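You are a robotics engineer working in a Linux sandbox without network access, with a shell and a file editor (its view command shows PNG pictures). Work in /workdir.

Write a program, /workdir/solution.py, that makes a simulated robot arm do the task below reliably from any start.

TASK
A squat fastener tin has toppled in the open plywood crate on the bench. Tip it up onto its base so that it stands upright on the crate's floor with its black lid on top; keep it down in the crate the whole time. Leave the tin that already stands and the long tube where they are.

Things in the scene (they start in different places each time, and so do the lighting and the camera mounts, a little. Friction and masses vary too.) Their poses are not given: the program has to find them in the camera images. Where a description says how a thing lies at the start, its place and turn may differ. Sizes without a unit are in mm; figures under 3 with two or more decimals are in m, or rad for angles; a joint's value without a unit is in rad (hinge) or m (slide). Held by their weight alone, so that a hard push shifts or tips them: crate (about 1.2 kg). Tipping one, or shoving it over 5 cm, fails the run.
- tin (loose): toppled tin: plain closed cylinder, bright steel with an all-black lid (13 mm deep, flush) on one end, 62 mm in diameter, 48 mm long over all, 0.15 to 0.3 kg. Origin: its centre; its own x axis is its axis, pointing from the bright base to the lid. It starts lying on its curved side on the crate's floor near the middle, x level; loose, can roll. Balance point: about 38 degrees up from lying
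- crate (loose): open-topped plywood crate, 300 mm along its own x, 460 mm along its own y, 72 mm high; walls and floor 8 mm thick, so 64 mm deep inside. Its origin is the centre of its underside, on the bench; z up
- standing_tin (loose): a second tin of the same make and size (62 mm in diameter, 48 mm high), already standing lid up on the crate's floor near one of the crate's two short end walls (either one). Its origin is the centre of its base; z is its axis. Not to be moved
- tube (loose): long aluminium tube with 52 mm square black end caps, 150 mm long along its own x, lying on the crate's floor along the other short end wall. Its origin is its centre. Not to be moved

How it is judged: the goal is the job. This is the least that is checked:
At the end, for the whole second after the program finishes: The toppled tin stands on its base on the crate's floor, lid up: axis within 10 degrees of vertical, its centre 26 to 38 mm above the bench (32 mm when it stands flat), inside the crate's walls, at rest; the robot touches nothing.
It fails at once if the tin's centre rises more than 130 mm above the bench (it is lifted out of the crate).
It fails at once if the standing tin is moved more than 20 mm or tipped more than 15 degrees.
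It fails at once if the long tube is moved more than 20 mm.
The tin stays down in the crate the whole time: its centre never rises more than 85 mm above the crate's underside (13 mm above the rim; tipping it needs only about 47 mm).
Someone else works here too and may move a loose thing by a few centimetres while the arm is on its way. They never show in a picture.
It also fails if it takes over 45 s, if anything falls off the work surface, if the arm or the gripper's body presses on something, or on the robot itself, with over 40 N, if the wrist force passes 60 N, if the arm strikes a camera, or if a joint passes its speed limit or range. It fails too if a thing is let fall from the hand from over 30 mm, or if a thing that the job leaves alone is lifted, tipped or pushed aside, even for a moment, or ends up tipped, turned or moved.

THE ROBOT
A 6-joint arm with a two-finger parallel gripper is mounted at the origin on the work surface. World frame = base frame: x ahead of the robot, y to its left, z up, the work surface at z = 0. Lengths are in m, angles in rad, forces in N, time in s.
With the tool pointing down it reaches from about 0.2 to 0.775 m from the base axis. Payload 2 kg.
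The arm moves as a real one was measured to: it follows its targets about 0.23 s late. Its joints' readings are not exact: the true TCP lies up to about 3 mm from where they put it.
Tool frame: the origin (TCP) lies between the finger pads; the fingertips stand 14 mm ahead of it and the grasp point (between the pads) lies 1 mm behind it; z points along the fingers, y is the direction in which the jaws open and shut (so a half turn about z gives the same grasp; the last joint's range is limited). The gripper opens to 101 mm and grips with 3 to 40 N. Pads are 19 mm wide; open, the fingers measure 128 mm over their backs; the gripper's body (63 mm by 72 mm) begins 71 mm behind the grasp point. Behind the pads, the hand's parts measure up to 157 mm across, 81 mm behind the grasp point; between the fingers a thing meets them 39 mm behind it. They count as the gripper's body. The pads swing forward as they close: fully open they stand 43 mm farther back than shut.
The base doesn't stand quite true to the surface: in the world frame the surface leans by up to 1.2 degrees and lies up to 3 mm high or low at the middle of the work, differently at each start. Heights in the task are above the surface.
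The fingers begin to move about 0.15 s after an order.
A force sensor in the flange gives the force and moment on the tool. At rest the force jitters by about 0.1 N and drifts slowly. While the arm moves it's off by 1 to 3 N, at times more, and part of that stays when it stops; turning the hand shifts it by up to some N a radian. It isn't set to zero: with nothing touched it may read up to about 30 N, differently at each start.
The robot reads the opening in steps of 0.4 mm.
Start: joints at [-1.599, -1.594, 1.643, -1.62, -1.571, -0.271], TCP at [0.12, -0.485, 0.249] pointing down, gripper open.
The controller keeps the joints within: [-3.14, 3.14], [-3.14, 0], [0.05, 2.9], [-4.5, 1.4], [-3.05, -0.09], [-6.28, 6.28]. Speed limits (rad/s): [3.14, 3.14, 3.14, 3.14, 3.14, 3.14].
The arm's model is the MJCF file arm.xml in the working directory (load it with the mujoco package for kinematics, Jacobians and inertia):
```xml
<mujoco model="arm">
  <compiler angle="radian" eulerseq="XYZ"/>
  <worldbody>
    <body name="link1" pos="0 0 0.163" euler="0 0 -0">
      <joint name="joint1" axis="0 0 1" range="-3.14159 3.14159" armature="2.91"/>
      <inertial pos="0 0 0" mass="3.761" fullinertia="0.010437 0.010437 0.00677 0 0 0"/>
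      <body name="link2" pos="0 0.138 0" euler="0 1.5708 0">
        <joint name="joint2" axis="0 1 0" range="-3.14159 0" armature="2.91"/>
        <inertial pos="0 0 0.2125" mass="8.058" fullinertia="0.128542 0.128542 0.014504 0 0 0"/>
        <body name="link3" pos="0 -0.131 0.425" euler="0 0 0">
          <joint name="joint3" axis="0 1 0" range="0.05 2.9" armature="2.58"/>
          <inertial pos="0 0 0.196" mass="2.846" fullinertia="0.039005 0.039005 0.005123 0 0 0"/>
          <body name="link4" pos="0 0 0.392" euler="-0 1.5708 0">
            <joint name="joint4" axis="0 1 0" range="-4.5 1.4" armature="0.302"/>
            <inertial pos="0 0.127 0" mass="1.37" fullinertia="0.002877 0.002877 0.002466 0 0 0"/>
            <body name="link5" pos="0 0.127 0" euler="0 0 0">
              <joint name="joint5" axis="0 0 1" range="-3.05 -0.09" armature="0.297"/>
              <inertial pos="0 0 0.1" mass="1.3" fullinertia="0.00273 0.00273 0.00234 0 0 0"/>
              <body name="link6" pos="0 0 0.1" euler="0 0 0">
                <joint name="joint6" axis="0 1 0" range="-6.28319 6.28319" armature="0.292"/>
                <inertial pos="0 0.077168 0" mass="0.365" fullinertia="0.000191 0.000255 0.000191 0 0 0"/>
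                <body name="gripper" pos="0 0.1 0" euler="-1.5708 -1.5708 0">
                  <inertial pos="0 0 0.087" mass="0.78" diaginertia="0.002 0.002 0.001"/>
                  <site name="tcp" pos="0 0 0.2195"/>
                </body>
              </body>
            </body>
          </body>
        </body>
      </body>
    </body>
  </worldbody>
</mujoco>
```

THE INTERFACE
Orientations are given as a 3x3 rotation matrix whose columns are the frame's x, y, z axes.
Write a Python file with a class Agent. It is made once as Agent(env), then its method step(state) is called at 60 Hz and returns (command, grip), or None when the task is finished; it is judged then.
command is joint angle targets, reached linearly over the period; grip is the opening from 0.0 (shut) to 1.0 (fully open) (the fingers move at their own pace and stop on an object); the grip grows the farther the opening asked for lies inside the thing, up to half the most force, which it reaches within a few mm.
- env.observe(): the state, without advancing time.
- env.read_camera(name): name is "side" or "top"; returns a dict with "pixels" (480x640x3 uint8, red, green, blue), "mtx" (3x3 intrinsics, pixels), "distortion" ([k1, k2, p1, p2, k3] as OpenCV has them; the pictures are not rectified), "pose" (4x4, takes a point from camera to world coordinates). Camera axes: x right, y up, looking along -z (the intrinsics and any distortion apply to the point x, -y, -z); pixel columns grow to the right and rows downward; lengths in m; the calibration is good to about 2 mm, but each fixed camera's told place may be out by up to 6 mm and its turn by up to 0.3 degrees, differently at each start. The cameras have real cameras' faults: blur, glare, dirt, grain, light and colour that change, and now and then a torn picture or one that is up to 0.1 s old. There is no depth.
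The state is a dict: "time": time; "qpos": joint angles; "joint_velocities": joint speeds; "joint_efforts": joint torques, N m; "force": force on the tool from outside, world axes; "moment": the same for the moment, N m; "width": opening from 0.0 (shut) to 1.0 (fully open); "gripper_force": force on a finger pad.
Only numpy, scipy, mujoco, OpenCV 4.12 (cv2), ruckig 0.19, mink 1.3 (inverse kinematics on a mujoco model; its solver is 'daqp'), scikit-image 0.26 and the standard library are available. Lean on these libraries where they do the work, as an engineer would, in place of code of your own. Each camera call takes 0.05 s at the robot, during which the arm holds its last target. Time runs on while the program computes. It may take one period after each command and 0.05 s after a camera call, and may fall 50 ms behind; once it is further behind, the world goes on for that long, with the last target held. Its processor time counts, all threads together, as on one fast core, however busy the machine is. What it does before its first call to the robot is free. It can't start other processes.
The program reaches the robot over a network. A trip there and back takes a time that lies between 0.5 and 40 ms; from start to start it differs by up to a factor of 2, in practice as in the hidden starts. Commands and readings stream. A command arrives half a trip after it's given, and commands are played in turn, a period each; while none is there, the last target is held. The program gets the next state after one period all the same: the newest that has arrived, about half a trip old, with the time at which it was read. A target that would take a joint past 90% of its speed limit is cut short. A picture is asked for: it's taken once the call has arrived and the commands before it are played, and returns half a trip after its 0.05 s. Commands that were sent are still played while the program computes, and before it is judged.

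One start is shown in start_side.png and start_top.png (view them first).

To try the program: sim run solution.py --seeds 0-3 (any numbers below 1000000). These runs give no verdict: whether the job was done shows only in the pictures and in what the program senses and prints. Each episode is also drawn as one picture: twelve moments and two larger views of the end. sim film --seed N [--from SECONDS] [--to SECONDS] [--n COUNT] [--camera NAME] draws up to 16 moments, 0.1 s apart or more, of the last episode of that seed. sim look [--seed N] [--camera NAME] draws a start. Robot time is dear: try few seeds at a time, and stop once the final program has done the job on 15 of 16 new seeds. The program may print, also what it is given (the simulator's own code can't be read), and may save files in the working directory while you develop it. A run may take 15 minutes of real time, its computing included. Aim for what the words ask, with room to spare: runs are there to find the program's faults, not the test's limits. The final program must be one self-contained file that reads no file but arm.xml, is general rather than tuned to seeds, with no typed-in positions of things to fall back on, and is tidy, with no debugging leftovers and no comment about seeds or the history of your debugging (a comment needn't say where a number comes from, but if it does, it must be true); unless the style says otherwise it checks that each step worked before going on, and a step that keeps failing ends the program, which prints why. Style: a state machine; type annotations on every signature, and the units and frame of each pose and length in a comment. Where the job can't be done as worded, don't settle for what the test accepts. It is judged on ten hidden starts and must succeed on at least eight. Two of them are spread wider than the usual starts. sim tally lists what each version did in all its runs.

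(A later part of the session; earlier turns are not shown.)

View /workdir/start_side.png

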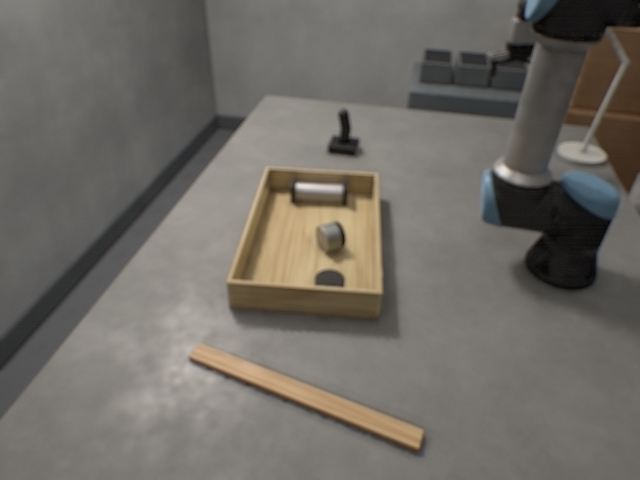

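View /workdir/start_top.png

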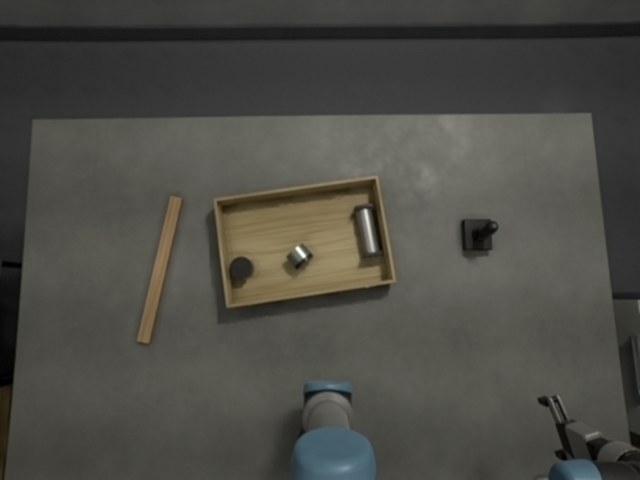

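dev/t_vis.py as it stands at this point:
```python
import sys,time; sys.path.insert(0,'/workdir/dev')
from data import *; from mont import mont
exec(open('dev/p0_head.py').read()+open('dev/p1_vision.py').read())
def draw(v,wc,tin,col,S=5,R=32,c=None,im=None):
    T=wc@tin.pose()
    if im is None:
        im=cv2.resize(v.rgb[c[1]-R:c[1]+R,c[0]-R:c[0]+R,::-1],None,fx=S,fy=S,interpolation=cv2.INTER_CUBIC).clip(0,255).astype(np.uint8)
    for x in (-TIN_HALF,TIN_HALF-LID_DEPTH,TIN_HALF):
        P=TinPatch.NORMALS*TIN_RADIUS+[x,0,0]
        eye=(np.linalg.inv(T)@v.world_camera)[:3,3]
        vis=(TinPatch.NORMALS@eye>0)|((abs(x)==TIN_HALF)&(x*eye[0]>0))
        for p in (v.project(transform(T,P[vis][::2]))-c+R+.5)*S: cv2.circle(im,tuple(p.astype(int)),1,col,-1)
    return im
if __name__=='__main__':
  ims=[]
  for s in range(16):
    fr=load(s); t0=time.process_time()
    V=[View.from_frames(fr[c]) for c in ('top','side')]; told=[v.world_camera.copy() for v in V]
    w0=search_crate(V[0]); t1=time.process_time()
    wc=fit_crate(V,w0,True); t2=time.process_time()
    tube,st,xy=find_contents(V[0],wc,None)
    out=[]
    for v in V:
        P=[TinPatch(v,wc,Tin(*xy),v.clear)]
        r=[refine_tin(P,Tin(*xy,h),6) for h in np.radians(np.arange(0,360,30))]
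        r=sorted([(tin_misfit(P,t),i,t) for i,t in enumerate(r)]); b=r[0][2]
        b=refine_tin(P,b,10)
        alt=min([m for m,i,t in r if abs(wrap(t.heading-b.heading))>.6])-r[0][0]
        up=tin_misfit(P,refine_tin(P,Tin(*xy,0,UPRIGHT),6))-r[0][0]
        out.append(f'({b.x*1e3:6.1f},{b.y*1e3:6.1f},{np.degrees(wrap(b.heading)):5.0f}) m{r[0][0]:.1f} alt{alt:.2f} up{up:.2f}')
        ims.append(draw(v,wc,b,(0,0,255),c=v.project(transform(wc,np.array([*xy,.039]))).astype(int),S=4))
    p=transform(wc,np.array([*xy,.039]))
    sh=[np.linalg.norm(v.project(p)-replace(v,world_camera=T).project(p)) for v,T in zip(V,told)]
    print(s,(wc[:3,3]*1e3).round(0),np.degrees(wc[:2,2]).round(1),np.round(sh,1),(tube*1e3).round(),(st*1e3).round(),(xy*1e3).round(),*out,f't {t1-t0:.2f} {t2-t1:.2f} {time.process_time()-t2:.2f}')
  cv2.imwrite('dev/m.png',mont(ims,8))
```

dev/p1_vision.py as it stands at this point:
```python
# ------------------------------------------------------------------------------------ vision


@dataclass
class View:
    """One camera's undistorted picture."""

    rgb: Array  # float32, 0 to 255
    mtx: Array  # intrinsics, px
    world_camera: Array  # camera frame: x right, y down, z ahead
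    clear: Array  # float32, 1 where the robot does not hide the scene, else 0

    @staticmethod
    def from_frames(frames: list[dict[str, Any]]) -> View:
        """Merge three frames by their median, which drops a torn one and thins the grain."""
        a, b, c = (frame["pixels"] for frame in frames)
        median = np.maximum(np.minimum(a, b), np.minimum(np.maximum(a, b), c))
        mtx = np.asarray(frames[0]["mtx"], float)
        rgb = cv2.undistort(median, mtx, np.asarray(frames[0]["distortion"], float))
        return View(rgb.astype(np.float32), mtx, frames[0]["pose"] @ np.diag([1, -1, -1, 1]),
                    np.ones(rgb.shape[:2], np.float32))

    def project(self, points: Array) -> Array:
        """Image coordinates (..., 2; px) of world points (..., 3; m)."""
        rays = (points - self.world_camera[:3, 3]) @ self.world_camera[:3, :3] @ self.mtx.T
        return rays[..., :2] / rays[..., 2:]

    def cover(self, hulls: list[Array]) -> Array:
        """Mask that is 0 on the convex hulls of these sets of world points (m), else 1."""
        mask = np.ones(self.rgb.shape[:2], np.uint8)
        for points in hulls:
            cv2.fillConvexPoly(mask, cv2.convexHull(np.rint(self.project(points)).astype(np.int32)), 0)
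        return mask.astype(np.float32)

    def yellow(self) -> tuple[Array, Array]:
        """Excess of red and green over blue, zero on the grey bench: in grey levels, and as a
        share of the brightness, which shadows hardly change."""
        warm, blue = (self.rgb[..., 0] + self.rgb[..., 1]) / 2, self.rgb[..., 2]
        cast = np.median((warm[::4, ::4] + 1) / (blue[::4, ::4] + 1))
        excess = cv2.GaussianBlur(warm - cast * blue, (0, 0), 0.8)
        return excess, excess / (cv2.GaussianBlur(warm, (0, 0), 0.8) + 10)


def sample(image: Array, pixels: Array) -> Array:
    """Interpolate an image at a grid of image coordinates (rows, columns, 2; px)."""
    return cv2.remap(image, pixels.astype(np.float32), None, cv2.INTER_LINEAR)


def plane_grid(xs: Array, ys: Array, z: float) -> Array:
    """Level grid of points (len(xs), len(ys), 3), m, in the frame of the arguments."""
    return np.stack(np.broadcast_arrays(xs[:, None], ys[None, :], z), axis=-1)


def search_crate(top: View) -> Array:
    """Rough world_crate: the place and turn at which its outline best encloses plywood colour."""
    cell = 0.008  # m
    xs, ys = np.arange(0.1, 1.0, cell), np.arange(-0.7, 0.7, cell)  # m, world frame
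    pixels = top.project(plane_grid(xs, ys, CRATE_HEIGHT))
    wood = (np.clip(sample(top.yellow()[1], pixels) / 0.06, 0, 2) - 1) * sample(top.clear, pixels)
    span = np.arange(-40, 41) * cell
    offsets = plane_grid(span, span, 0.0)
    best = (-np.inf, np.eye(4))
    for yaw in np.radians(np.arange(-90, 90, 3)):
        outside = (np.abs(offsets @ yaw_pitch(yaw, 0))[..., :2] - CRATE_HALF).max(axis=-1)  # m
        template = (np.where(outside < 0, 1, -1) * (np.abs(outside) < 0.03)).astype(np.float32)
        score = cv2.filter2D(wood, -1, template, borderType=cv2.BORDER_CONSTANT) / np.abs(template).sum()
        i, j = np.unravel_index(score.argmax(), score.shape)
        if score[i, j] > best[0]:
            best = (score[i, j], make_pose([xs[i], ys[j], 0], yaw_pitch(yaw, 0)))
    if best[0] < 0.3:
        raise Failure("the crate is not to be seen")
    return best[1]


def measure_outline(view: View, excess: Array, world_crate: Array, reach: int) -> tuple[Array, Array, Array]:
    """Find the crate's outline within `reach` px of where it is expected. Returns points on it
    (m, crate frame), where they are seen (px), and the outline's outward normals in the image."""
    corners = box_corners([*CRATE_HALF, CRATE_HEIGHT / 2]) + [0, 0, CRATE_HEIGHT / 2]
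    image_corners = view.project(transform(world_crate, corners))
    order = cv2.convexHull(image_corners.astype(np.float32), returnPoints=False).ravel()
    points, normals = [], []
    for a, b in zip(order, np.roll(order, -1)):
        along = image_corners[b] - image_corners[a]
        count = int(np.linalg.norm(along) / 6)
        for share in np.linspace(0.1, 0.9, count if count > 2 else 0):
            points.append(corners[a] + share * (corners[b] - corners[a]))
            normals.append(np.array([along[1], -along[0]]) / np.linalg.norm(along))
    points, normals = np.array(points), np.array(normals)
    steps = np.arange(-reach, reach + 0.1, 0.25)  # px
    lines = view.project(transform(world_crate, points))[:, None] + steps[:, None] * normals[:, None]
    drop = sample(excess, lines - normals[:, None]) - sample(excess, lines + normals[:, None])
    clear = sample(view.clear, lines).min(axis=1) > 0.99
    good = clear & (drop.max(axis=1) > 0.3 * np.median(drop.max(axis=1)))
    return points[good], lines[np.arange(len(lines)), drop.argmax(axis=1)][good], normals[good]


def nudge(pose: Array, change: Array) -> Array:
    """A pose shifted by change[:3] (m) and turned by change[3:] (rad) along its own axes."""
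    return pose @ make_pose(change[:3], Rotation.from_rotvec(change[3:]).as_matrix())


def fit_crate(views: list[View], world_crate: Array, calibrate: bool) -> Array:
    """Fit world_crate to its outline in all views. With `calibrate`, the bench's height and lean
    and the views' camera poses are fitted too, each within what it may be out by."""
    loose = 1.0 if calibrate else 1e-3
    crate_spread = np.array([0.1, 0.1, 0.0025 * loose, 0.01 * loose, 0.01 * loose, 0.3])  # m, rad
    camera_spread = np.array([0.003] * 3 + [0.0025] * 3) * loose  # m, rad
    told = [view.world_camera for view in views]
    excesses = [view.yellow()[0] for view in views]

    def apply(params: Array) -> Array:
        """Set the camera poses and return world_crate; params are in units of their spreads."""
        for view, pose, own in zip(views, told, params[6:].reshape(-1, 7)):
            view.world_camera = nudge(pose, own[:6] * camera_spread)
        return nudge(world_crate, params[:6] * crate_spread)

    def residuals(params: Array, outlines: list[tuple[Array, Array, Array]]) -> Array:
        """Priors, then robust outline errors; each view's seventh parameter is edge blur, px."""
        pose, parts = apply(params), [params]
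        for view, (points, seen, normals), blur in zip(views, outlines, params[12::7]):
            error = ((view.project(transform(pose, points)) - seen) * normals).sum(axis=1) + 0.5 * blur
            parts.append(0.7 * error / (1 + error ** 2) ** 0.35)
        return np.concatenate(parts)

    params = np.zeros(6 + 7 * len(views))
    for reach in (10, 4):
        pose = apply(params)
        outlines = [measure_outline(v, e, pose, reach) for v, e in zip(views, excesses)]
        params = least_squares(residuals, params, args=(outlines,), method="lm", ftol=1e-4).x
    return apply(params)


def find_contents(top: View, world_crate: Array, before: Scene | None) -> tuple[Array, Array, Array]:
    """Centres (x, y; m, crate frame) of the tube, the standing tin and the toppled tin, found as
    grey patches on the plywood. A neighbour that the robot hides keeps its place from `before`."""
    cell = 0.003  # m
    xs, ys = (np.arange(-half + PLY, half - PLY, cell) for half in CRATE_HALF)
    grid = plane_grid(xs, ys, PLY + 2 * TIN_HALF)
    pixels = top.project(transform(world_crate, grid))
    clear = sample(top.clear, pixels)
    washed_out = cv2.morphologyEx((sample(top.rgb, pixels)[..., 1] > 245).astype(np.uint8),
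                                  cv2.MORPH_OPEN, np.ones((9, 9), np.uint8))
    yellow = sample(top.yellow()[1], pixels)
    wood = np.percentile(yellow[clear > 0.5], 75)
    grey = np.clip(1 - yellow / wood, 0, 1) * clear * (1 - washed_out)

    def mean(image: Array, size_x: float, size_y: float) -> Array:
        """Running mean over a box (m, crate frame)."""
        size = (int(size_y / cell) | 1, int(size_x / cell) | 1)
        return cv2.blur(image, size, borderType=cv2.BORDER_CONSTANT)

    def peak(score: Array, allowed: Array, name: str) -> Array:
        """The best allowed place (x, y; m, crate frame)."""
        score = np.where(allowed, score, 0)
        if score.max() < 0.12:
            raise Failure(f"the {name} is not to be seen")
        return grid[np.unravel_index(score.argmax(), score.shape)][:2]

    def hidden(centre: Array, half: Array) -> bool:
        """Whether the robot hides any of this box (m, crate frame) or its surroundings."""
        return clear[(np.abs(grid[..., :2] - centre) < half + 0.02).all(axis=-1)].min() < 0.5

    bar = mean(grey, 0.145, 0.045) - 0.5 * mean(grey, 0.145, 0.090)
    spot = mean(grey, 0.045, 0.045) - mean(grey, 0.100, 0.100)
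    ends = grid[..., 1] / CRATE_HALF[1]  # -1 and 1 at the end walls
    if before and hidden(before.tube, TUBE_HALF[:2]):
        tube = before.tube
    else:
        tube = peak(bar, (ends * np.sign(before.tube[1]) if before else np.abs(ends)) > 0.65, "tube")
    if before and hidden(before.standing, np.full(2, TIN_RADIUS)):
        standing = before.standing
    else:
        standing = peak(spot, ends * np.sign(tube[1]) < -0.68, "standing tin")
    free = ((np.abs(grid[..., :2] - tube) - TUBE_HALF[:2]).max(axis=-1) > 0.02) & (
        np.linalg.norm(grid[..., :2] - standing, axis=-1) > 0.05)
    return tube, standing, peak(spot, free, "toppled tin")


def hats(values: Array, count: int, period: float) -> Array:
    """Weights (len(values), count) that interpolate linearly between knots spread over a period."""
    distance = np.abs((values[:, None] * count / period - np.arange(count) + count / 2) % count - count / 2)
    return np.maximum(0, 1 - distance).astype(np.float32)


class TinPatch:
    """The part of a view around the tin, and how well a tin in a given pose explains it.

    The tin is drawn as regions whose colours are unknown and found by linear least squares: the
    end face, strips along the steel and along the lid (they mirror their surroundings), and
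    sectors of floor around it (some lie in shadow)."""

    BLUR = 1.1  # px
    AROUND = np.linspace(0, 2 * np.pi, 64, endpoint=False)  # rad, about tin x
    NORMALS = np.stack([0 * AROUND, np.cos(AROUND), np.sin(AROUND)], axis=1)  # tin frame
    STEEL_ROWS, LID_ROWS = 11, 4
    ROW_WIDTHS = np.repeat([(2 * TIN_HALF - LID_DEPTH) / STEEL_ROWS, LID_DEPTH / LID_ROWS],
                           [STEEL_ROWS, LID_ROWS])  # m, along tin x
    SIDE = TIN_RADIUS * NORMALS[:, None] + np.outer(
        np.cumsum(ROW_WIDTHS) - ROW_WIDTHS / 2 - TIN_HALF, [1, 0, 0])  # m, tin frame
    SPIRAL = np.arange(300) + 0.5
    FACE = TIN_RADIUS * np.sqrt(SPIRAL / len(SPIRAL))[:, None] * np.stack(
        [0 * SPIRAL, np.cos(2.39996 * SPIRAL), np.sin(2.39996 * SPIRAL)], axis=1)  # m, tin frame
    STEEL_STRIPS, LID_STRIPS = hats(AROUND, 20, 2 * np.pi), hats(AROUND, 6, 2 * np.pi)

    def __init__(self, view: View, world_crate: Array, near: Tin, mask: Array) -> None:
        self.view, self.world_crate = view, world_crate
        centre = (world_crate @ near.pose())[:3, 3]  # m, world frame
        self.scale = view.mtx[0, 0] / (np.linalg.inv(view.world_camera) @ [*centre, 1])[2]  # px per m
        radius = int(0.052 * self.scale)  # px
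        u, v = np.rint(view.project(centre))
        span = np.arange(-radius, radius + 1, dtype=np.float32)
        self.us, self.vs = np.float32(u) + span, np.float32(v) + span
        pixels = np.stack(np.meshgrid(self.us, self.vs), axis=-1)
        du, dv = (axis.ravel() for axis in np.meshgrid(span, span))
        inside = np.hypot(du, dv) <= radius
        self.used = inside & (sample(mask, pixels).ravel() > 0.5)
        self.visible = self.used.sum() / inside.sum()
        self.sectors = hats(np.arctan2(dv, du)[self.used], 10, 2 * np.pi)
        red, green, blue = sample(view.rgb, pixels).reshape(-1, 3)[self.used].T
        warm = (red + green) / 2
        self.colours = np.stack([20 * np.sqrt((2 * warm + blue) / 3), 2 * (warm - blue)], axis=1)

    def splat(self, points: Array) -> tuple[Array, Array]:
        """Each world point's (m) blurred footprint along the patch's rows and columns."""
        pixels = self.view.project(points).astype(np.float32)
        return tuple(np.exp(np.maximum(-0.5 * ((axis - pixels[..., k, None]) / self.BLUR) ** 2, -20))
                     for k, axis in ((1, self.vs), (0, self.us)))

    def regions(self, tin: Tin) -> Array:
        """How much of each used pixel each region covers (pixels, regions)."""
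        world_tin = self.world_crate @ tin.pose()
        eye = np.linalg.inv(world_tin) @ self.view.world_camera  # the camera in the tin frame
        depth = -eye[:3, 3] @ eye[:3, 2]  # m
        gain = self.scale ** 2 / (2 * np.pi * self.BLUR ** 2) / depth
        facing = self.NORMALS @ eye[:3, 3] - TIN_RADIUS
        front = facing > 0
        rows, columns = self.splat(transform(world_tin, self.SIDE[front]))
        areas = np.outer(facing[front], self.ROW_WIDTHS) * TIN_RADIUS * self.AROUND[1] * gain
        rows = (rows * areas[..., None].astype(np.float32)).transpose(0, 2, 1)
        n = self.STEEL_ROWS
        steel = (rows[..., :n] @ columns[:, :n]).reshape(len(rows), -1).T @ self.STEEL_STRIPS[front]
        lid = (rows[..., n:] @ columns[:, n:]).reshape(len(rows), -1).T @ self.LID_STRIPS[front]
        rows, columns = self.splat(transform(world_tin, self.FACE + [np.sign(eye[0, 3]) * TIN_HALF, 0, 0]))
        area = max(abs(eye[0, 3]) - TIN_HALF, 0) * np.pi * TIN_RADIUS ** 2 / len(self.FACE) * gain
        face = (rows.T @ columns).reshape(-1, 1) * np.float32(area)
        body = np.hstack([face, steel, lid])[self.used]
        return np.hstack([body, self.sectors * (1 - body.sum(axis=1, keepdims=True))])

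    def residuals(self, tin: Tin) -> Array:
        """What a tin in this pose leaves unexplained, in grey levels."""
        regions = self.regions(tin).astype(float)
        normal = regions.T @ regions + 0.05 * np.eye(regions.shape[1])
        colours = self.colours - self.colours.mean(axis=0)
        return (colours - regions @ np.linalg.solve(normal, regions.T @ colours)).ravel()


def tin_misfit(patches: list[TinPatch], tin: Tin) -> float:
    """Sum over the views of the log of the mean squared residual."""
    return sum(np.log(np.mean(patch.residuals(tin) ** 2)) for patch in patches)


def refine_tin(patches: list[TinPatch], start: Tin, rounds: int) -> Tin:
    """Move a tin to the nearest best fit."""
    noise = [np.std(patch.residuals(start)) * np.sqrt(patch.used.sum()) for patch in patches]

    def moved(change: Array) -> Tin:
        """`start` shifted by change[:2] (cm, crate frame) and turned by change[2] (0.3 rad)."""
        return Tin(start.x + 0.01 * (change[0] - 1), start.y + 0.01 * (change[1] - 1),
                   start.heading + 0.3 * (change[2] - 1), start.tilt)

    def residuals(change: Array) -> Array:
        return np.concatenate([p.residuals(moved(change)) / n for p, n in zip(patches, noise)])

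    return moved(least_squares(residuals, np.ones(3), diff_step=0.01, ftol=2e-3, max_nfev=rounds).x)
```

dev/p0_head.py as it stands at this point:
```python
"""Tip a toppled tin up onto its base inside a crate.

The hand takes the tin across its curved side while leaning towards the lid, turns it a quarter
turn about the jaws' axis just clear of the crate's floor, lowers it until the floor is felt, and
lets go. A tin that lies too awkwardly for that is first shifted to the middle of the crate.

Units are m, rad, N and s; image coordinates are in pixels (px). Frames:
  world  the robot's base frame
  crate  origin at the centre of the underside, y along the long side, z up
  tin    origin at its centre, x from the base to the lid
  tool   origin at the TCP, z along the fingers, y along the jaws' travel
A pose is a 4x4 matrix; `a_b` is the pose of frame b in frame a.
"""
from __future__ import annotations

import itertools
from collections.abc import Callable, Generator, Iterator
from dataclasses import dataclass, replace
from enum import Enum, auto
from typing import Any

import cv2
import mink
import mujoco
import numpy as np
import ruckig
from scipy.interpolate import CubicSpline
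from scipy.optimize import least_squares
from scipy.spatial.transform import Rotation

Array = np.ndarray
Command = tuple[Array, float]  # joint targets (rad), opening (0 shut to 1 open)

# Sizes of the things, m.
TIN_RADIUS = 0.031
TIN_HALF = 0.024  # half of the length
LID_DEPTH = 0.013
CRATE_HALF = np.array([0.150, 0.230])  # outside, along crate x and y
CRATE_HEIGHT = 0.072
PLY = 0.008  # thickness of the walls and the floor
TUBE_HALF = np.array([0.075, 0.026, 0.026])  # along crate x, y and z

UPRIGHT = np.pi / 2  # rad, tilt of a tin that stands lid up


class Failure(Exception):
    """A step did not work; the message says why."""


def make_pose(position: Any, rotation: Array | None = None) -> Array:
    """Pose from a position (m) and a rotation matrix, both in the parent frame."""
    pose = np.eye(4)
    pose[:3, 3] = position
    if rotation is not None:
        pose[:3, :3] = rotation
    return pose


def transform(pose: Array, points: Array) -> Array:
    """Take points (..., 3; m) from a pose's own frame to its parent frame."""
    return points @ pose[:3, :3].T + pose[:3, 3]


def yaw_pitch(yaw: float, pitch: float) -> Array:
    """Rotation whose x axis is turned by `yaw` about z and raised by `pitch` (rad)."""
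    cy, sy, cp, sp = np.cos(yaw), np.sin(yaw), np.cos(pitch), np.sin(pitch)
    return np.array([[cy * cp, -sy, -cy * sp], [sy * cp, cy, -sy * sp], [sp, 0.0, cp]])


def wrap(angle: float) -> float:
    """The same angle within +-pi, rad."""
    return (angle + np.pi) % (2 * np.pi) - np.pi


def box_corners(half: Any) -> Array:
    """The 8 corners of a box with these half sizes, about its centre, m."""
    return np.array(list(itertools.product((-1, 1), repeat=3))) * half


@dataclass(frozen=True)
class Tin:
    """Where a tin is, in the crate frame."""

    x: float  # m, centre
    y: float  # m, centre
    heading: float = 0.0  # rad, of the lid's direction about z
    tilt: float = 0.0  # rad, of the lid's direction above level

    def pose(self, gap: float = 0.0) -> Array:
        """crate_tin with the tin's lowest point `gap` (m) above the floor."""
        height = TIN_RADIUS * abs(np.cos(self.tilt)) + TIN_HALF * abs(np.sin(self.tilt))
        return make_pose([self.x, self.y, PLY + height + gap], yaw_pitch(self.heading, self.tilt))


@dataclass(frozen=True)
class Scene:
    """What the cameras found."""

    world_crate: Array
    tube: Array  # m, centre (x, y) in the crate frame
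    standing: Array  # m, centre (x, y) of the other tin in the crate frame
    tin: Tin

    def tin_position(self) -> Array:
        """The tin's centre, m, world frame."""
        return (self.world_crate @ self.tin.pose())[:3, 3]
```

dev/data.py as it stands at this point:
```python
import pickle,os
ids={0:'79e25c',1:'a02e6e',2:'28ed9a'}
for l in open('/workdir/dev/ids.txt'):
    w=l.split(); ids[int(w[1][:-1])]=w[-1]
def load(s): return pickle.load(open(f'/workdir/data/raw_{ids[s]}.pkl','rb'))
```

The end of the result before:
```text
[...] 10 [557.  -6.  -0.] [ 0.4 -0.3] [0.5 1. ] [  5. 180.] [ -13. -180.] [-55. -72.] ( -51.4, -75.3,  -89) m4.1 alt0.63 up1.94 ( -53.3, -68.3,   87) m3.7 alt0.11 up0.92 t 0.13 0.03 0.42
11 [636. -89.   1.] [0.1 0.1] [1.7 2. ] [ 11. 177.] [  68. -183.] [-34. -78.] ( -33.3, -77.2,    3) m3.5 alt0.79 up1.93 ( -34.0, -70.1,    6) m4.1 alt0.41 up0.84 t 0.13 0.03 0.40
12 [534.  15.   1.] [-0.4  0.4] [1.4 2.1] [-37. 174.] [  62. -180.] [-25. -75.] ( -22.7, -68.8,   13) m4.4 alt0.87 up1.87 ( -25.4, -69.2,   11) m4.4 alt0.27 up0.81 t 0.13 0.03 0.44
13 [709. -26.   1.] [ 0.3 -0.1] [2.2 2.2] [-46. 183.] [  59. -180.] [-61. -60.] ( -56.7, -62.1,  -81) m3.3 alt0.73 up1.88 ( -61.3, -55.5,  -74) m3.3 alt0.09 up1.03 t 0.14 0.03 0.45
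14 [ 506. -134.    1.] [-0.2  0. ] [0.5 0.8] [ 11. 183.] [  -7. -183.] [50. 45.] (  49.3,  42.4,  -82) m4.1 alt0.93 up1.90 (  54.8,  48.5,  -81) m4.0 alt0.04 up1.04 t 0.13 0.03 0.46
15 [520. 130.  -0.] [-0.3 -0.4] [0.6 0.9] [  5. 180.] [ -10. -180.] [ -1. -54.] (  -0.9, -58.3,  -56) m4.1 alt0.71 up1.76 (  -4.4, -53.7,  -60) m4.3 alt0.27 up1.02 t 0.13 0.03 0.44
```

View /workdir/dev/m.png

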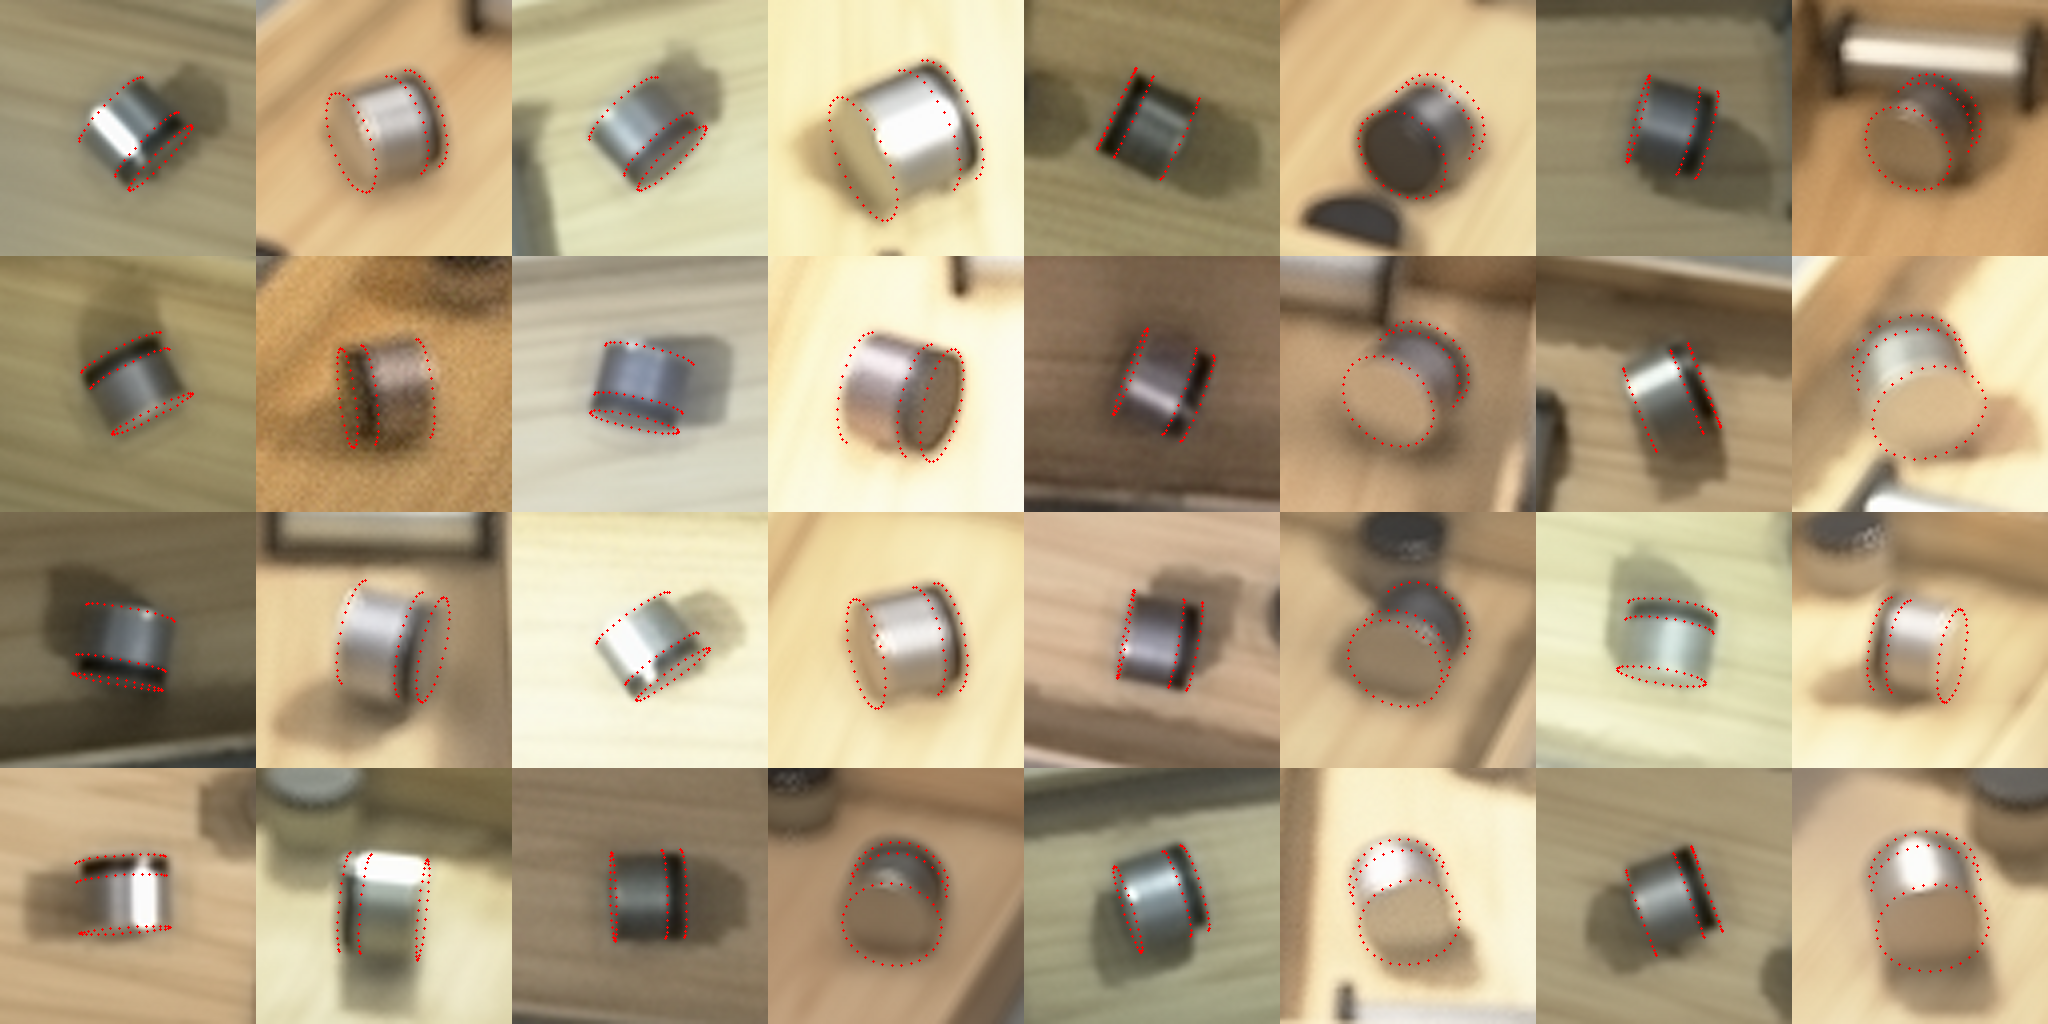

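```bash
cd /workdir; python - <<'E'
s=open('dev/p1_vision.py').read()
a=s.index("def tin_misfit")
s=s[:a].rstrip()+'''

    def misfit(self, tin: Tin) -> float:
        """Log of the mean squared residual, lowered the darker the lid is against the steel."""
        regions = self.regions(tin)
        strips = self.STEEL_STRIPS.shape[1]
        steel = regions[:, 1:1 + strips].sum(axis=1)
        lid = regions[:, 1 + strips:1 + strips + self.LID_STRIPS.shape[1]].sum(axis=1)
        eye = np.linalg.inv(self.world_crate @ tin.pose()) @ self.view.world_camera
        if eye[0, 3] > 0:
            lid += regions[:, 0]
        else:
            steel += regions[:, 0]
        shades = [np.average(self.colours[:, 0] + 1, weights=part ** 2 + 1e-3) for part in (lid, steel)]
        return float(np.log(np.mean(self.residuals(tin) ** 2) * shades[0] / shades[1]))

    def refine(self, start: Tin, rounds: int) -> Tin:
        """The best fit near `start`."""
        origin = np.array([start.x, start.y, start.heading])
        unit = np.array([0.01, 0.01, 0.3])  # m, m, rad

        def moved(params: Array) -> Tin:
            return Tin(*(origin + unit * (params - 1)), start.tilt)

        def residuals(params: Array) -> Array:
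            return self.residuals(moved(params))

        return moved(least_squares(residuals, np.ones(3), diff_step=0.01, ftol=2e-3, max_nfev=rounds).x)


def neighbour_hulls(scene: Scene) -> list[Array]:
    """Corners (m, world frame) of boxes around the tube and the standing tin."""
    halves = (TUBE_HALF, np.array([TIN_RADIUS, TIN_RADIUS, TIN_HALF]))
    return [transform(scene.world_crate, box_corners(half) + [*centre, PLY + half[2]])
            for centre, half in zip((scene.tube, scene.standing), halves)]


def tin_patches(views: list[View], scene: Scene) -> list[TinPatch]:
    """Each view's patch around the scene's tin, without the robot and the tin's neighbours."""
    return [TinPatch(view, scene.world_crate, scene.tin, view.clear * view.cover(neighbour_hulls(scene)))
            for view in views]


def fit_tin(views: list[View], rough: Scene) -> Tin:
    """The tin's pose. The top view proposes poses; the side view, if clear, helps to choose."""
    top, side = tin_patches(views, rough)
    if top.visible < 0.75:
        raise Failure("the tin is hidden from the top camera")
    lying = sorted((top.refine(replace(rough.tin, heading=heading), 5)
                    for heading in np.radians(np.arange(0, 360, 30))), key=top.misfit)
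    starts = [lying[0], replace(lying[0], heading=lying[0].heading + np.pi),
              next(tin for tin in lying if abs(np.sin(tin.heading - lying[0].heading)) > 0.5),
              replace(rough.tin, tilt=UPRIGHT), replace(rough.tin, tilt=-UPRIGHT)]
    top = tin_patches(views, replace(rough, tin=lying[0]))[0]
    results = []
    for start in starts:
        tin = top.refine(start, 8)
        misfit = top.misfit(tin)
        if side.visible > 0.7:
            other = side.refine(tin, 6)
            misfit += 0.7 * side.misfit(other)
            if np.hypot(other.x - tin.x, other.y - tin.y) < 0.015 and abs(other.heading - tin.heading) < 0.2:
                tin = blend(tin, other, 0.3)
        results.append((misfit, tin))
    return min(results, key=lambda result: result[0])[1]


def read_scene(views: list[View], before: Scene | None) -> Scene:
    """Find everything in the top and side views. The first call also corrects their camera poses."""
    world_crate = search_crate(views[0])
    if before:
        offset = np.linalg.inv(before.world_crate) @ world_crate
        turn = wrap(2 * np.arctan2(offset[1, 0], offset[0, 0])) / 2
        world_crate = nudge(before.world_crate, np.array([*offset[:2, 3], 0, 0, 0, turn]))
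    world_crate = fit_crate(views, world_crate, calibrate=before is None)
    tube, standing, centre = find_contents(views[0], world_crate, before)
    rough = Scene(world_crate, tube, standing, Tin(*centre))
    return replace(rough, tin=fit_tin(views, rough))


'''
open('dev/p1_vision.py','w').write(s)
s=open('dev/p0_head.py').read()
s=s.replace('''@dataclass(frozen=True)
class Scene''','''def blend(start: Tin, end: Tin, share: float) -> Tin:
    """The pose a share of the way from one to another."""
    return Tin(*((1 - share) * np.array(astuple(start)) + share * np.array(astuple(end))))


@dataclass(frozen=True)
class Scene''').replace("import dataclass,","import astuple, dataclass,").replace("import CubicSpline","import BPoly, CubicSpline")
open('dev/p0_head.py','w').write(s)
E
cat > dev/p2_plan.py <<'E'
# ---------------------------------------------------------------------------------- planning

ARM_FILE = "arm.xml"
FULL_OPENING = 0.101  # m
FAR = 0.05  # m, clearances are not measured beyond this
TIP_GAP = 0.013  # m, kept under the tin while it turns, for what the cameras may be out by
SHIFT_GAP = 0.007  # m, kept under the tin while it is shifted
HOVER = 0.075  # m, height above the grasp at which the straight way down begins


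def pad_setback(opening: float) -> float:
    """How far the pads' middle lies behind the TCP (m) at an opening (m); they swing on links."""
    return 0.0559 - np.sqrt(0.055 ** 2 - (opening / 2 + 0.0032) ** 2)


def raised(pose: Array, height: float) -> Array:
    """A pose moved up by `height` (m) along its parent frame's z."""
    return make_pose([0, 0, height]) @ pose


class Workcell:
    """Inverse kinematics, and clearances between simple solids around the robot and the things."""

    ARM_CAPSULES = (  # body, both ends (m, the body's frame), radius (m)
        ("link1", (0, 0, -0.16), (0, 0, 0.02), 0.07),
        ("link2", (0, -0.1, 0), (0, 0.02, 0), 0.06),
        ("link2", (0, 0, 0), (0, 0, 0.425), 0.055),
        ("link3", (0, 0.01, 0), (0, 0.14, 0), 0.06),
        ("link3", (0, 0, 0), (0, 0, 0.392), 0.043),
        ("link4", (0, -0.02, 0), (0, 0.12, 0), 0.045),
        ("link5", (0, 0, -0.02), (0, 0, 0.1), 0.045),
        ("link6", (0, -0.02, 0), (0, 0.1, 0), 0.043))
    CLUTTER_HEIGHT, CLUTTER_OFFSET = 0.13, 0.04  # m, space around the crate that is kept out of

    def __init__(self) -> None:
        arm = mujoco.MjModel.from_xml_path(ARM_FILE)
        self.configuration = mink.Configuration(arm)
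        self.task = mink.FrameTask("tcp", "site", position_cost=1.0, orientation_cost=0.3, lm_damping=0.05)
        self.limits = [mink.ConfigurationLimit(arm, min_distance_from_limits=0.1)]

        spec = mujoco.MjSpec.from_file(ARM_FILE)
        kind = mujoco.mjtGeom
        hand, crate, tin = (spec.worldbody.add_body(mocap=True) for _ in range(3))
        numbers = itertools.count()

        def add(body: mujoco.MjsBody, shape: mujoco.mjtGeom, size: Any, **place: Any) -> mujoco.MjsGeom:
            """A solid with these half sizes (m), placed in the body's frame."""
            return body.add_geom(name=str(next(numbers)), type=shape, size=size, **place)

        def ring(inner: Array, thickness: float, height: float) -> list[mujoco.MjsGeom]:
            """Four walls around a rectangle with half sizes `inner` (m, crate frame)."""
            walls = []
            for axis, sign in itertools.product((0, 1), (-1, 1)):
                size, centre = np.append(inner + thickness, height / 2), np.array([0, 0, height / 2])
                size[axis], centre[axis] = thickness / 2, sign * (inner[axis] + thickness / 2)
                walls.append(add(crate, kind.mjGEOM_BOX, size, pos=centre))
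            return walls

        unset = [0.01] * 3  # m, for solids that are sized or placed before each use
        tin_size = [TIN_RADIUS, TIN_HALF, 0]
        groups = [
            [add(spec.body(name), kind.mjGEOM_CAPSULE, [radius, 0, 0], fromto=[*a, *b])
             for name, a, b, radius in self.ARM_CAPSULES],
            [add(hand, kind.mjGEOM_BOX, [0.0095, 0.007, 0.021], pos=unset) for _ in range(2)]
            + [add(hand, kind.mjGEOM_BOX, unset, pos=unset),
               add(hand, kind.mjGEOM_BOX, [0.0315, 0.036, 0.074], pos=[0, 0, -0.146])],
            [add(crate, kind.mjGEOM_BOX, TUBE_HALF + [0.003, 0.004, 0], pos=unset),
             add(crate, kind.mjGEOM_CYLINDER, tin_size, pos=unset)]
            + ring(CRATE_HALF - PLY, PLY, CRATE_HEIGHT),
            ring(CRATE_HALF + self.CLUTTER_OFFSET, 0.5, self.CLUTTER_HEIGHT),
            [add(tin, kind.mjGEOM_CYLINDER, tin_size, quat=[1, 0, 1, 0])]]
        self.model = spec.compile()
        self.data = mujoco.MjData(self.model)
        self.arm, self.hand, self.solids, self.clutter, self.tin = (
            [self.model.geom(geom.name).id for geom in group] for group in groups)
        self.world_crate = np.eye(4)

    def tool_pose(self, joints: Array) -> Array:
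        """world_tool at these joint angles (rad)."""
        self.configuration.update(joints)
        return self.configuration.get_transform_frame_to_world("tcp", "site").as_matrix()

    def solve(self, world_tool: Array, near: Array) -> Array | None:
        """Joint angles (rad) near the given ones for a tool pose; None if out of easy reach."""
        self.configuration.update(near)
        self.task.set_target(mink.SE3.from_matrix(world_tool))
        for _ in range(25):
            if np.abs(self.task.compute_error(self.configuration)).max() < 2e-5:
                joints = self.configuration.q
                return joints if joints[2] > 0.35 else None  # the elbow stays bent
            step = mink.solve_ik(self.configuration, [self.task], 1.0, "daqp", 1e-6, limits=self.limits)
            self.configuration.integrate_inplace(step, min(1.0, 0.5 / (np.abs(step).max() + 1e-9)))
        return None

    def solve_path(self, poses: list[Array], near: Array) -> Array | None:
        """Joint angles (rad) along world_tool poses, or None if they don't follow on smoothly."""
        path = []
        for pose in poses:
            joints = self.solve(pose, path[-1] if path else near)
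            if joints is None or (path and np.abs(joints - path[-1]).max() > 0.4):
                return None
            path.append(joints)
        return np.array(path)

    def set_scene(self, scene: Scene) -> None:
        """Place the crate and what stands in it."""
        self.world_crate = scene.world_crate
        self.place(1, scene.world_crate)
        self.model.geom_pos[self.solids[0]] = [*scene.tube, PLY + TUBE_HALF[2]]
        self.model.geom_pos[self.solids[1]] = [*scene.standing, PLY + TIN_HALF]

    def place(self, index: int, pose: Array) -> None:
        """Set the world pose of the hand (0), the crate (1) or the tin (2)."""
        self.data.mocap_pos[index] = pose[:3, 3]
        mujoco.mju_mat2Quat(self.data.mocap_quat[index], pose[:3, :3].ravel())

    def set_hand(self, world_tool: Array, opening: float) -> None:
        """Place the hand, with its fingers and their links at an opening (m)."""
        back = pad_setback(opening)
        left, right, links = self.hand[:3]
        self.model.geom_pos[left] = [0, opening / 2 + 0.007, -back - 0.006]
        self.model.geom_pos[right] = [0, -opening / 2 - 0.007, -back - 0.006]
        front, rear = -back - 0.026, -0.095  # m, tool frame z
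        self.model.geom_pos[links] = [0, 0, (front + rear) / 2]
        self.model.geom_size[links] = [0.014, opening / 2 + 0.028, (front - rear) / 2]
        self.place(0, world_tool)
        mujoco.mj_kinematics(self.model, self.data)

    def set_robot(self, joints: Array, opening: float) -> None:
        """Place the arm (rad) and the hand (opening in m)."""
        self.data.qpos[:] = joints
        self.set_hand(self.tool_pose(joints), opening)

    def distance(self, first: list[int], second: list[int]) -> float:
        """Least distance between two groups of solids, m."""
        return min(mujoco.mj_geomDistance(self.model, self.data, a, b, FAR, None)
                   for a in first for b in second)

    def hand_clearance(self, world_tool: Array, opening: float) -> float:
        """Room around the hand (m) at a pose and an opening (m)."""
        self.set_hand(world_tool, opening)
        return self.distance(self.hand, self.solids + self.clutter)

    def tin_clearance(self, world_tin: Array) -> float:
        """Room beside the tin, m."""
        self.place(2, world_tin)
        mujoco.mj_kinematics(self.model, self.data)
        return self.distance(self.tin, self.solids)

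    def arm_is_clear(self, path: Array) -> bool:
        """Whether the arm keeps off the things and off itself along a joint path (rad)."""
        for joints in path:
            self.set_robot(joints, FULL_OPENING)
            if min(self.distance(self.arm[3:], self.solids + self.clutter),
                   self.distance(self.arm[6:] + self.hand, self.arm[:3]),
                   self.distance(self.hand, self.arm[3:5])) < 0.01:
                return False
        return True

    def robot_hulls(self, joints: Array, opening: float) -> list[Array]:
        """Points (m, world frame) around each of the robot's solids, with a little to spare."""
        self.set_robot(joints, opening)
        ball = np.array([p for p in itertools.product((-1, 0, 1), repeat=3) if any(p)], float)
        ball /= np.linalg.norm(ball, axis=1, keepdims=True)
        hulls = []
        for geom in self.arm + self.hand:
            size = self.model.geom_size[geom]
            if geom in self.arm:
                points = np.vstack([ball * (size[0] + 0.012) + [0, 0, end * size[1]] for end in (-1, 1)])
            else:
                points = box_corners(size + 0.006)
            hulls.append(points @ self.data.geom_xmat[geom].reshape(3, 3).T + self.data.geom_xpos[geom])
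        return hulls

    def route(self, start: Array, end: Array, opening: float) -> Array:
        """A joint path (rad) above the crate, arched as much as it takes to be clear."""
        room = min(0.03, *(self.hand_clearance(self.tool_pose(q), opening) - 0.003 for q in (start, end)))
        for arch in (0.0, 0.05, 0.1, 0.2):  # m
            bends = [self.solve(raised(self.tool_pose(q), arch), q) for q in (start, end)]
            bends = [q if bend is None else bend for q, bend in zip((start, end), bends)]
            path = BPoly(np.array([start, *bends, end])[:, None], [0, 1])(np.linspace(0, 1, 30))
            if self.arm_is_clear(path) and all(
                    self.hand_clearance(self.tool_pose(q), opening) >= room for q in path):
                return path
        raise Failure("there is no clear way over the crate")


@dataclass(frozen=True)
class Grasp:
    """A way to hold the lying tin."""

    across_ends: bool  # the pads meet the flat ends, not the curved side
    lean: float  # rad, from vertical about the jaws' axis; on the curved side, towards the lid
    towards_lid: float  # m, of the pads' middle along tin x
    half_turn: bool = False

    @property
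    def width(self) -> float:
        """The opening at which the pads meet the tin, m."""
        return 2 * (TIN_HALF if self.across_ends else TIN_RADIUS)

    def tin_tool(self) -> Array:
        """The tool's pose in the frame of the lying tin."""
        down = np.diag([-1, 1, -1] if self.half_turn else [1, -1, -1])
        pads = make_pose([self.towards_lid, 0, 0.002], yaw_pitch(self.across_ends * np.pi / 2, -self.lean) @ down)
        return pads @ make_pose([0, 0, pad_setback(self.width)])


@dataclass(frozen=True)
class Plan:
    """One pick and put. The paths are rows of joint angles, rad."""

    grasp: Grasp
    goal: Tin
    opening: float  # m, on the way in and out
    gap: float  # m, left under the tin at the end of `carry`
    way_in: Array
    carry: Array


def carried_poses(scene: Scene, goal: Tin, gap: float, shares: Array) -> list[Array]:
    """world_tin at shares of the way to the goal; the gap (m) opens first."""
    return [scene.world_crate @ blend(scene.tin, goal, share ** 2 * (2 - share))
            .pose(gap * (1 - (1 - share) ** 4)) for share in shares]


def plan_way_in(cell: Workcell, scene: Scene, grasp: Grasp, room: float, joints: Array) -> tuple[Grasp, Array] | None:
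    """The grasp, turned whichever way is nearer for the wrist, and the joint path (rad) down to it,
    provided that the hand has `room` (m) all the way and while it closes."""
    world_tin = scene.world_crate @ scene.tin.pose()
    pose = world_tin @ grasp.tin_tool()
    if any(cell.hand_clearance(pose, opening) < room
           for opening in np.linspace(grasp.width + 2 * room, grasp.width, 4)):
        return None
    base = np.arctan2(pose[1, 3], pose[0, 3]) - 0.25
    twist = wrap(base - np.arctan2(pose[1, 0], pose[0, 0]) - joints[5])
    if abs(twist) > np.pi / 2:
        grasp, twist = replace(grasp, half_turn=True), wrap(twist + np.pi)
    elbow_up = np.array([base, -1.3, 1.8, -2.1, -np.pi / 2, joints[5] + twist])
    path = cell.solve_path([raised(world_tin @ grasp.tin_tool(), h) for h in np.linspace(HOVER, 0, 5)], elbow_up)
    return (grasp, path) if path is not None and cell.arm_is_clear(path) else None


def plan_carry(cell: Workcell, scene: Scene, grasp: Grasp, goal: Tin, gap: float, room: float,
               joints: Array) -> Array | None:
    """The joint path (rad) that takes the held tin to `gap` (m) above the goal, provided that hand
    and tin have `room` (m) on the way and that the hand can open and leave."""
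    tin_tool = grasp.tin_tool()
    world_goal = scene.world_crate @ goal.pose()
    if cell.tin_clearance(world_goal) < 2 * room or any(
            cell.hand_clearance(world_goal @ tin_tool, opening) < room
            for opening in (grasp.width, grasp.width + 2 * room)):
        return None
    poses = carried_poses(scene, goal, gap, np.linspace(0, 1, 17))
    tin_room = min(room, cell.tin_clearance(poses[0]) - 0.002)
    if any(cell.hand_clearance(pose @ tin_tool, grasp.width) < room or cell.tin_clearance(pose) < tin_room
           for pose in poses[2::2]):
        return None
    exits = [raised(world_goal @ tin_tool, height) for height in (-0.015, HOVER)]
    end = cell.solve(poses[-1] @ tin_tool, joints)
    if end is None or any(cell.solve(pose, end) is None for pose in exits):
        return None
    path = cell.solve_path([pose @ tin_tool for pose in poses], joints)
    return path if path is not None and cell.arm_is_clear(path[::2]) else None


def tip_options(tin: Tin) -> Iterator[tuple[Grasp, list[Tin]]]:
    """Grasps for tipping, each with upright goals, the least disturbing first."""
    places = [(tin.x, tin.y), *itertools.product((-0.05, 0, 0.05), (-0.08, -0.04, 0, 0.04, 0.08))]
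    goals = [Tin(x, y, tin.heading + turn, UPRIGHT)
             for x, y in places for turn in np.radians([0, -30, 30, -60, 60, -90, 90])]
    goals.sort(key=lambda goal: np.hypot(goal.x - tin.x, goal.y - tin.y) + 0.1 * abs(goal.heading - tin.heading))
    for lean in np.radians([45, 38, 52, 32, 26]):
        yield Grasp(False, lean, 0.006), goals


def shift_options(tin: Tin) -> Iterator[tuple[Grasp, list[Tin]]]:
    """Steep grasps, with goals that lay the tin along the middle of the crate."""
    turns = sorted((wrap(heading - tin.heading) for heading in (-np.pi / 2, np.pi / 2)), key=abs)
    goals = [Tin(x, 0.0, tin.heading + turn) for turn in turns for x in (0.0, -0.04, 0.04)]
    for lean, across_ends in itertools.product(np.radians([0, 15, -15, 30, -30]), (False, True)):
        yield Grasp(across_ends, lean, 0.0), goals


def make_plan(cell: Workcell, scene: Scene, joints: Array) -> Plan:
    """Tip the tin with the most room to be had, or shift it first if that gives more room."""
    tip, shift = (tip_options, TIP_GAP), (shift_options, SHIFT_GAP)
    ladder = [(tip, 0.0195), (tip, 0.015), (tip, 0.012), (shift, 0.015), (shift, 0.010), (tip, 0.008), (shift, 0.005)]
    for (options, gap), room in ladder:  # room in m
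        for option, goals in options(scene.tin):
            found = plan_way_in(cell, scene, option, room, joints)
            if found is None:
                continue
            grasp, way_in = found
            for goal in goals:
                carry = plan_carry(cell, scene, grasp, goal, gap, room, way_in[-1])
                if carry is not None:
                    return Plan(grasp, goal, grasp.width + 2 * room, gap, way_in, carry)
    raise Failure("the hand has no room to take the tin")


def plan_lookout(cell: Workcell, top: View, target: Array, near: Array) -> Array:
    """Joint angles (rad) close to `near` at which the top camera sees a point (m, world frame)
    and its surroundings."""
    pose = cell.tool_pose(near)
    behind = np.arctan2(-pose[1, 2], -pose[0, 2])
    surroundings = top.project(target + plane_grid(*[np.linspace(-0.055, 0.055, 7)] * 2, 0.0))
    for reach, turn in itertools.product((0.05, 0.09, 0.13, 0.18, 0.25), np.radians([0, 45, -45, 90, -90, 135, -135, 180])):
        for height in (0.015, 0.06):  # m, like `reach`
            moved = make_pose(yaw_pitch(behind + turn, 0) @ [reach, 0, height]) @ pose
            if cell.hand_clearance(moved, FULL_OPENING) > 0.025:
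                joints = cell.solve(moved, near)
                if (joints is not None and cell.arm_is_clear(joints[None])
                        and sample(top.cover(cell.robot_hulls(joints, FULL_OPENING)), surroundings).min() > 0.5):
                    return joints
                break
    raise Failure("the arm cannot get out of the top camera's way")


E
cat > dev/build.sh <<'E'
cd /workdir; cat dev/p0_head.py dev/p1_vision.py dev/p2_plan.py dev/p3_agent.py > solution.py
E
touch dev/p3_agent.py; sh dev/build.sh
cat > dev/t_plan.py <<'E'
import sys,time; sys.path.insert(0,'/workdir/dev'); sys.path.insert(0,'/workdir')
from data import *; from solution import *
q0=np.array([-1.599, -1.594, 1.643, -1.62, -1.571, -0.271])
cell=Workcell()
def trial(sc,top):
    t1=time.process_time(); cell.set_scene(sc)
    try:
        p=make_plan(cell,sc,q0); t2=time.process_time()
        ql=plan_lookout(cell,top,sc.tin_position(),p.way_in[0]); cell.route(q0,ql,.101); cell.route(ql,p.way_in[0],p.opening)
        d=np.linalg.norm(cell.tool_pose(ql)[:3,3]-sc.tin_position())
        return p,f"{'TIP' if p.goal.tilt else 'SHIFT'} ends{p.grasp.across_ends:d} lean{np.degrees(p.grasp.lean):.0f} room{(p.opening-p.grasp.width)*500:.0f} goal({p.goal.x*1e3:.0f},{p.goal.y*1e3:.0f},{np.degrees(p.goal.heading-sc.tin.heading):.0f}) look{d:.2f} t {t2-t1:.2f} {time.process_time()-t2:.2f}"
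    except Failure as e: return None,f'FAIL {e} t {time.process_time()-t1:.2f}'
if __name__=='__main__':
  for s in range(16):
    fr=load(s); t0=time.process_time()
    V=[View.from_frames(fr[c]) for c in ('top','side')]
    sc=read_scene(V,None); t=sc.tin
    print(s,f'({t.x*1e3:.0f},{t.y*1e3:.0f},{np.degrees(wrap(t.heading)):.0f},{t.tilt:.1f}) {time.process_time()-t0:.2f}',trial(sc,V[0])[1])
E
OMP_NUM_THREADS=1 OPENBLAS_NUM_THREADS=1 python dev/t_plan.py
```

```text
0 (44,4,-121,0.0) 0.52 TIP ends0 lean52 room20 goal(0,0,0) look0.12 t 0.01 0.02
1 (41,68,-150,0.0) 0.52 TIP ends0 lean45 room20 goal(0,0,0) look0.12 t 0.01 0.02
2 (-4,67,75,0.0) 0.47 TIP ends0 lean32 room20 goal(-4,67,0) look0.22 t 0.01 0.03
3 (26,-78,-105,0.0) 0.38 TIP ends0 lean26 room20 goal(-50,-80,0) look0.12 t 0.01 0.01
4 (50,-9,38,0.0) 0.46 TIP ends0 lean26 room15 goal(0,0,30) look0.18 t 0.04 0.02
5 (48,-32,163,0.0) 0.47 TIP ends0 lean38 room20 goal(-50,0,0) look0.12 t 0.01 0.02
6 (-73,-56,-108,0.0) 0.47 SHIFT ends1 lean0 room15 goal(0,0,18) look0.15 t 0.01 0.02
7 (62,80,-57,0.0) 0.52 SHIFT ends0 lean-30 room15 goal(0,0,-33) look0.12 t 0.01 0.01
8 (-73,-24,164,0.0) 0.50 SHIFT ends0 lean-15 room15 goal(0,0,-74) look0.15 t 0.01 0.02
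9 (42,-43,-143,0.0) 0.49 TIP ends0 lean45 room20 goal(0,-40,0) look0.12 t 0.01 0.02
10 (-52,-74,-88,0.0) 0.46 TIP ends0 lean38 room15 goal(-50,-80,0) look0.12 t 0.01 0.02
11 (-33,-75,4,0.0) 0.42 TIP ends0 lean45 room20 goal(0,-80,0) look0.22 t 0.01 0.04
12 (-23,-69,13,0.0) 0.47 TIP ends0 lean45 room20 goal(0,-80,0) look0.12 t 0.01 0.02
13 (-58,-60,-79,0.0) 0.47 TIP ends0 lean45 room15 goal(-58,-60,-30) look0.10 t 0.01 0.01
14 (51,44,-81,0.0) 0.46 TIP ends0 lean26 room12 goal(0,0,-30) look0.09 t 0.01 0.01
15 (-2,-57,-57,0.0) 0.46 TIP ends0 lean38 room20 goal(-2,-57,0) look0.12 t 0.01 0.02
```

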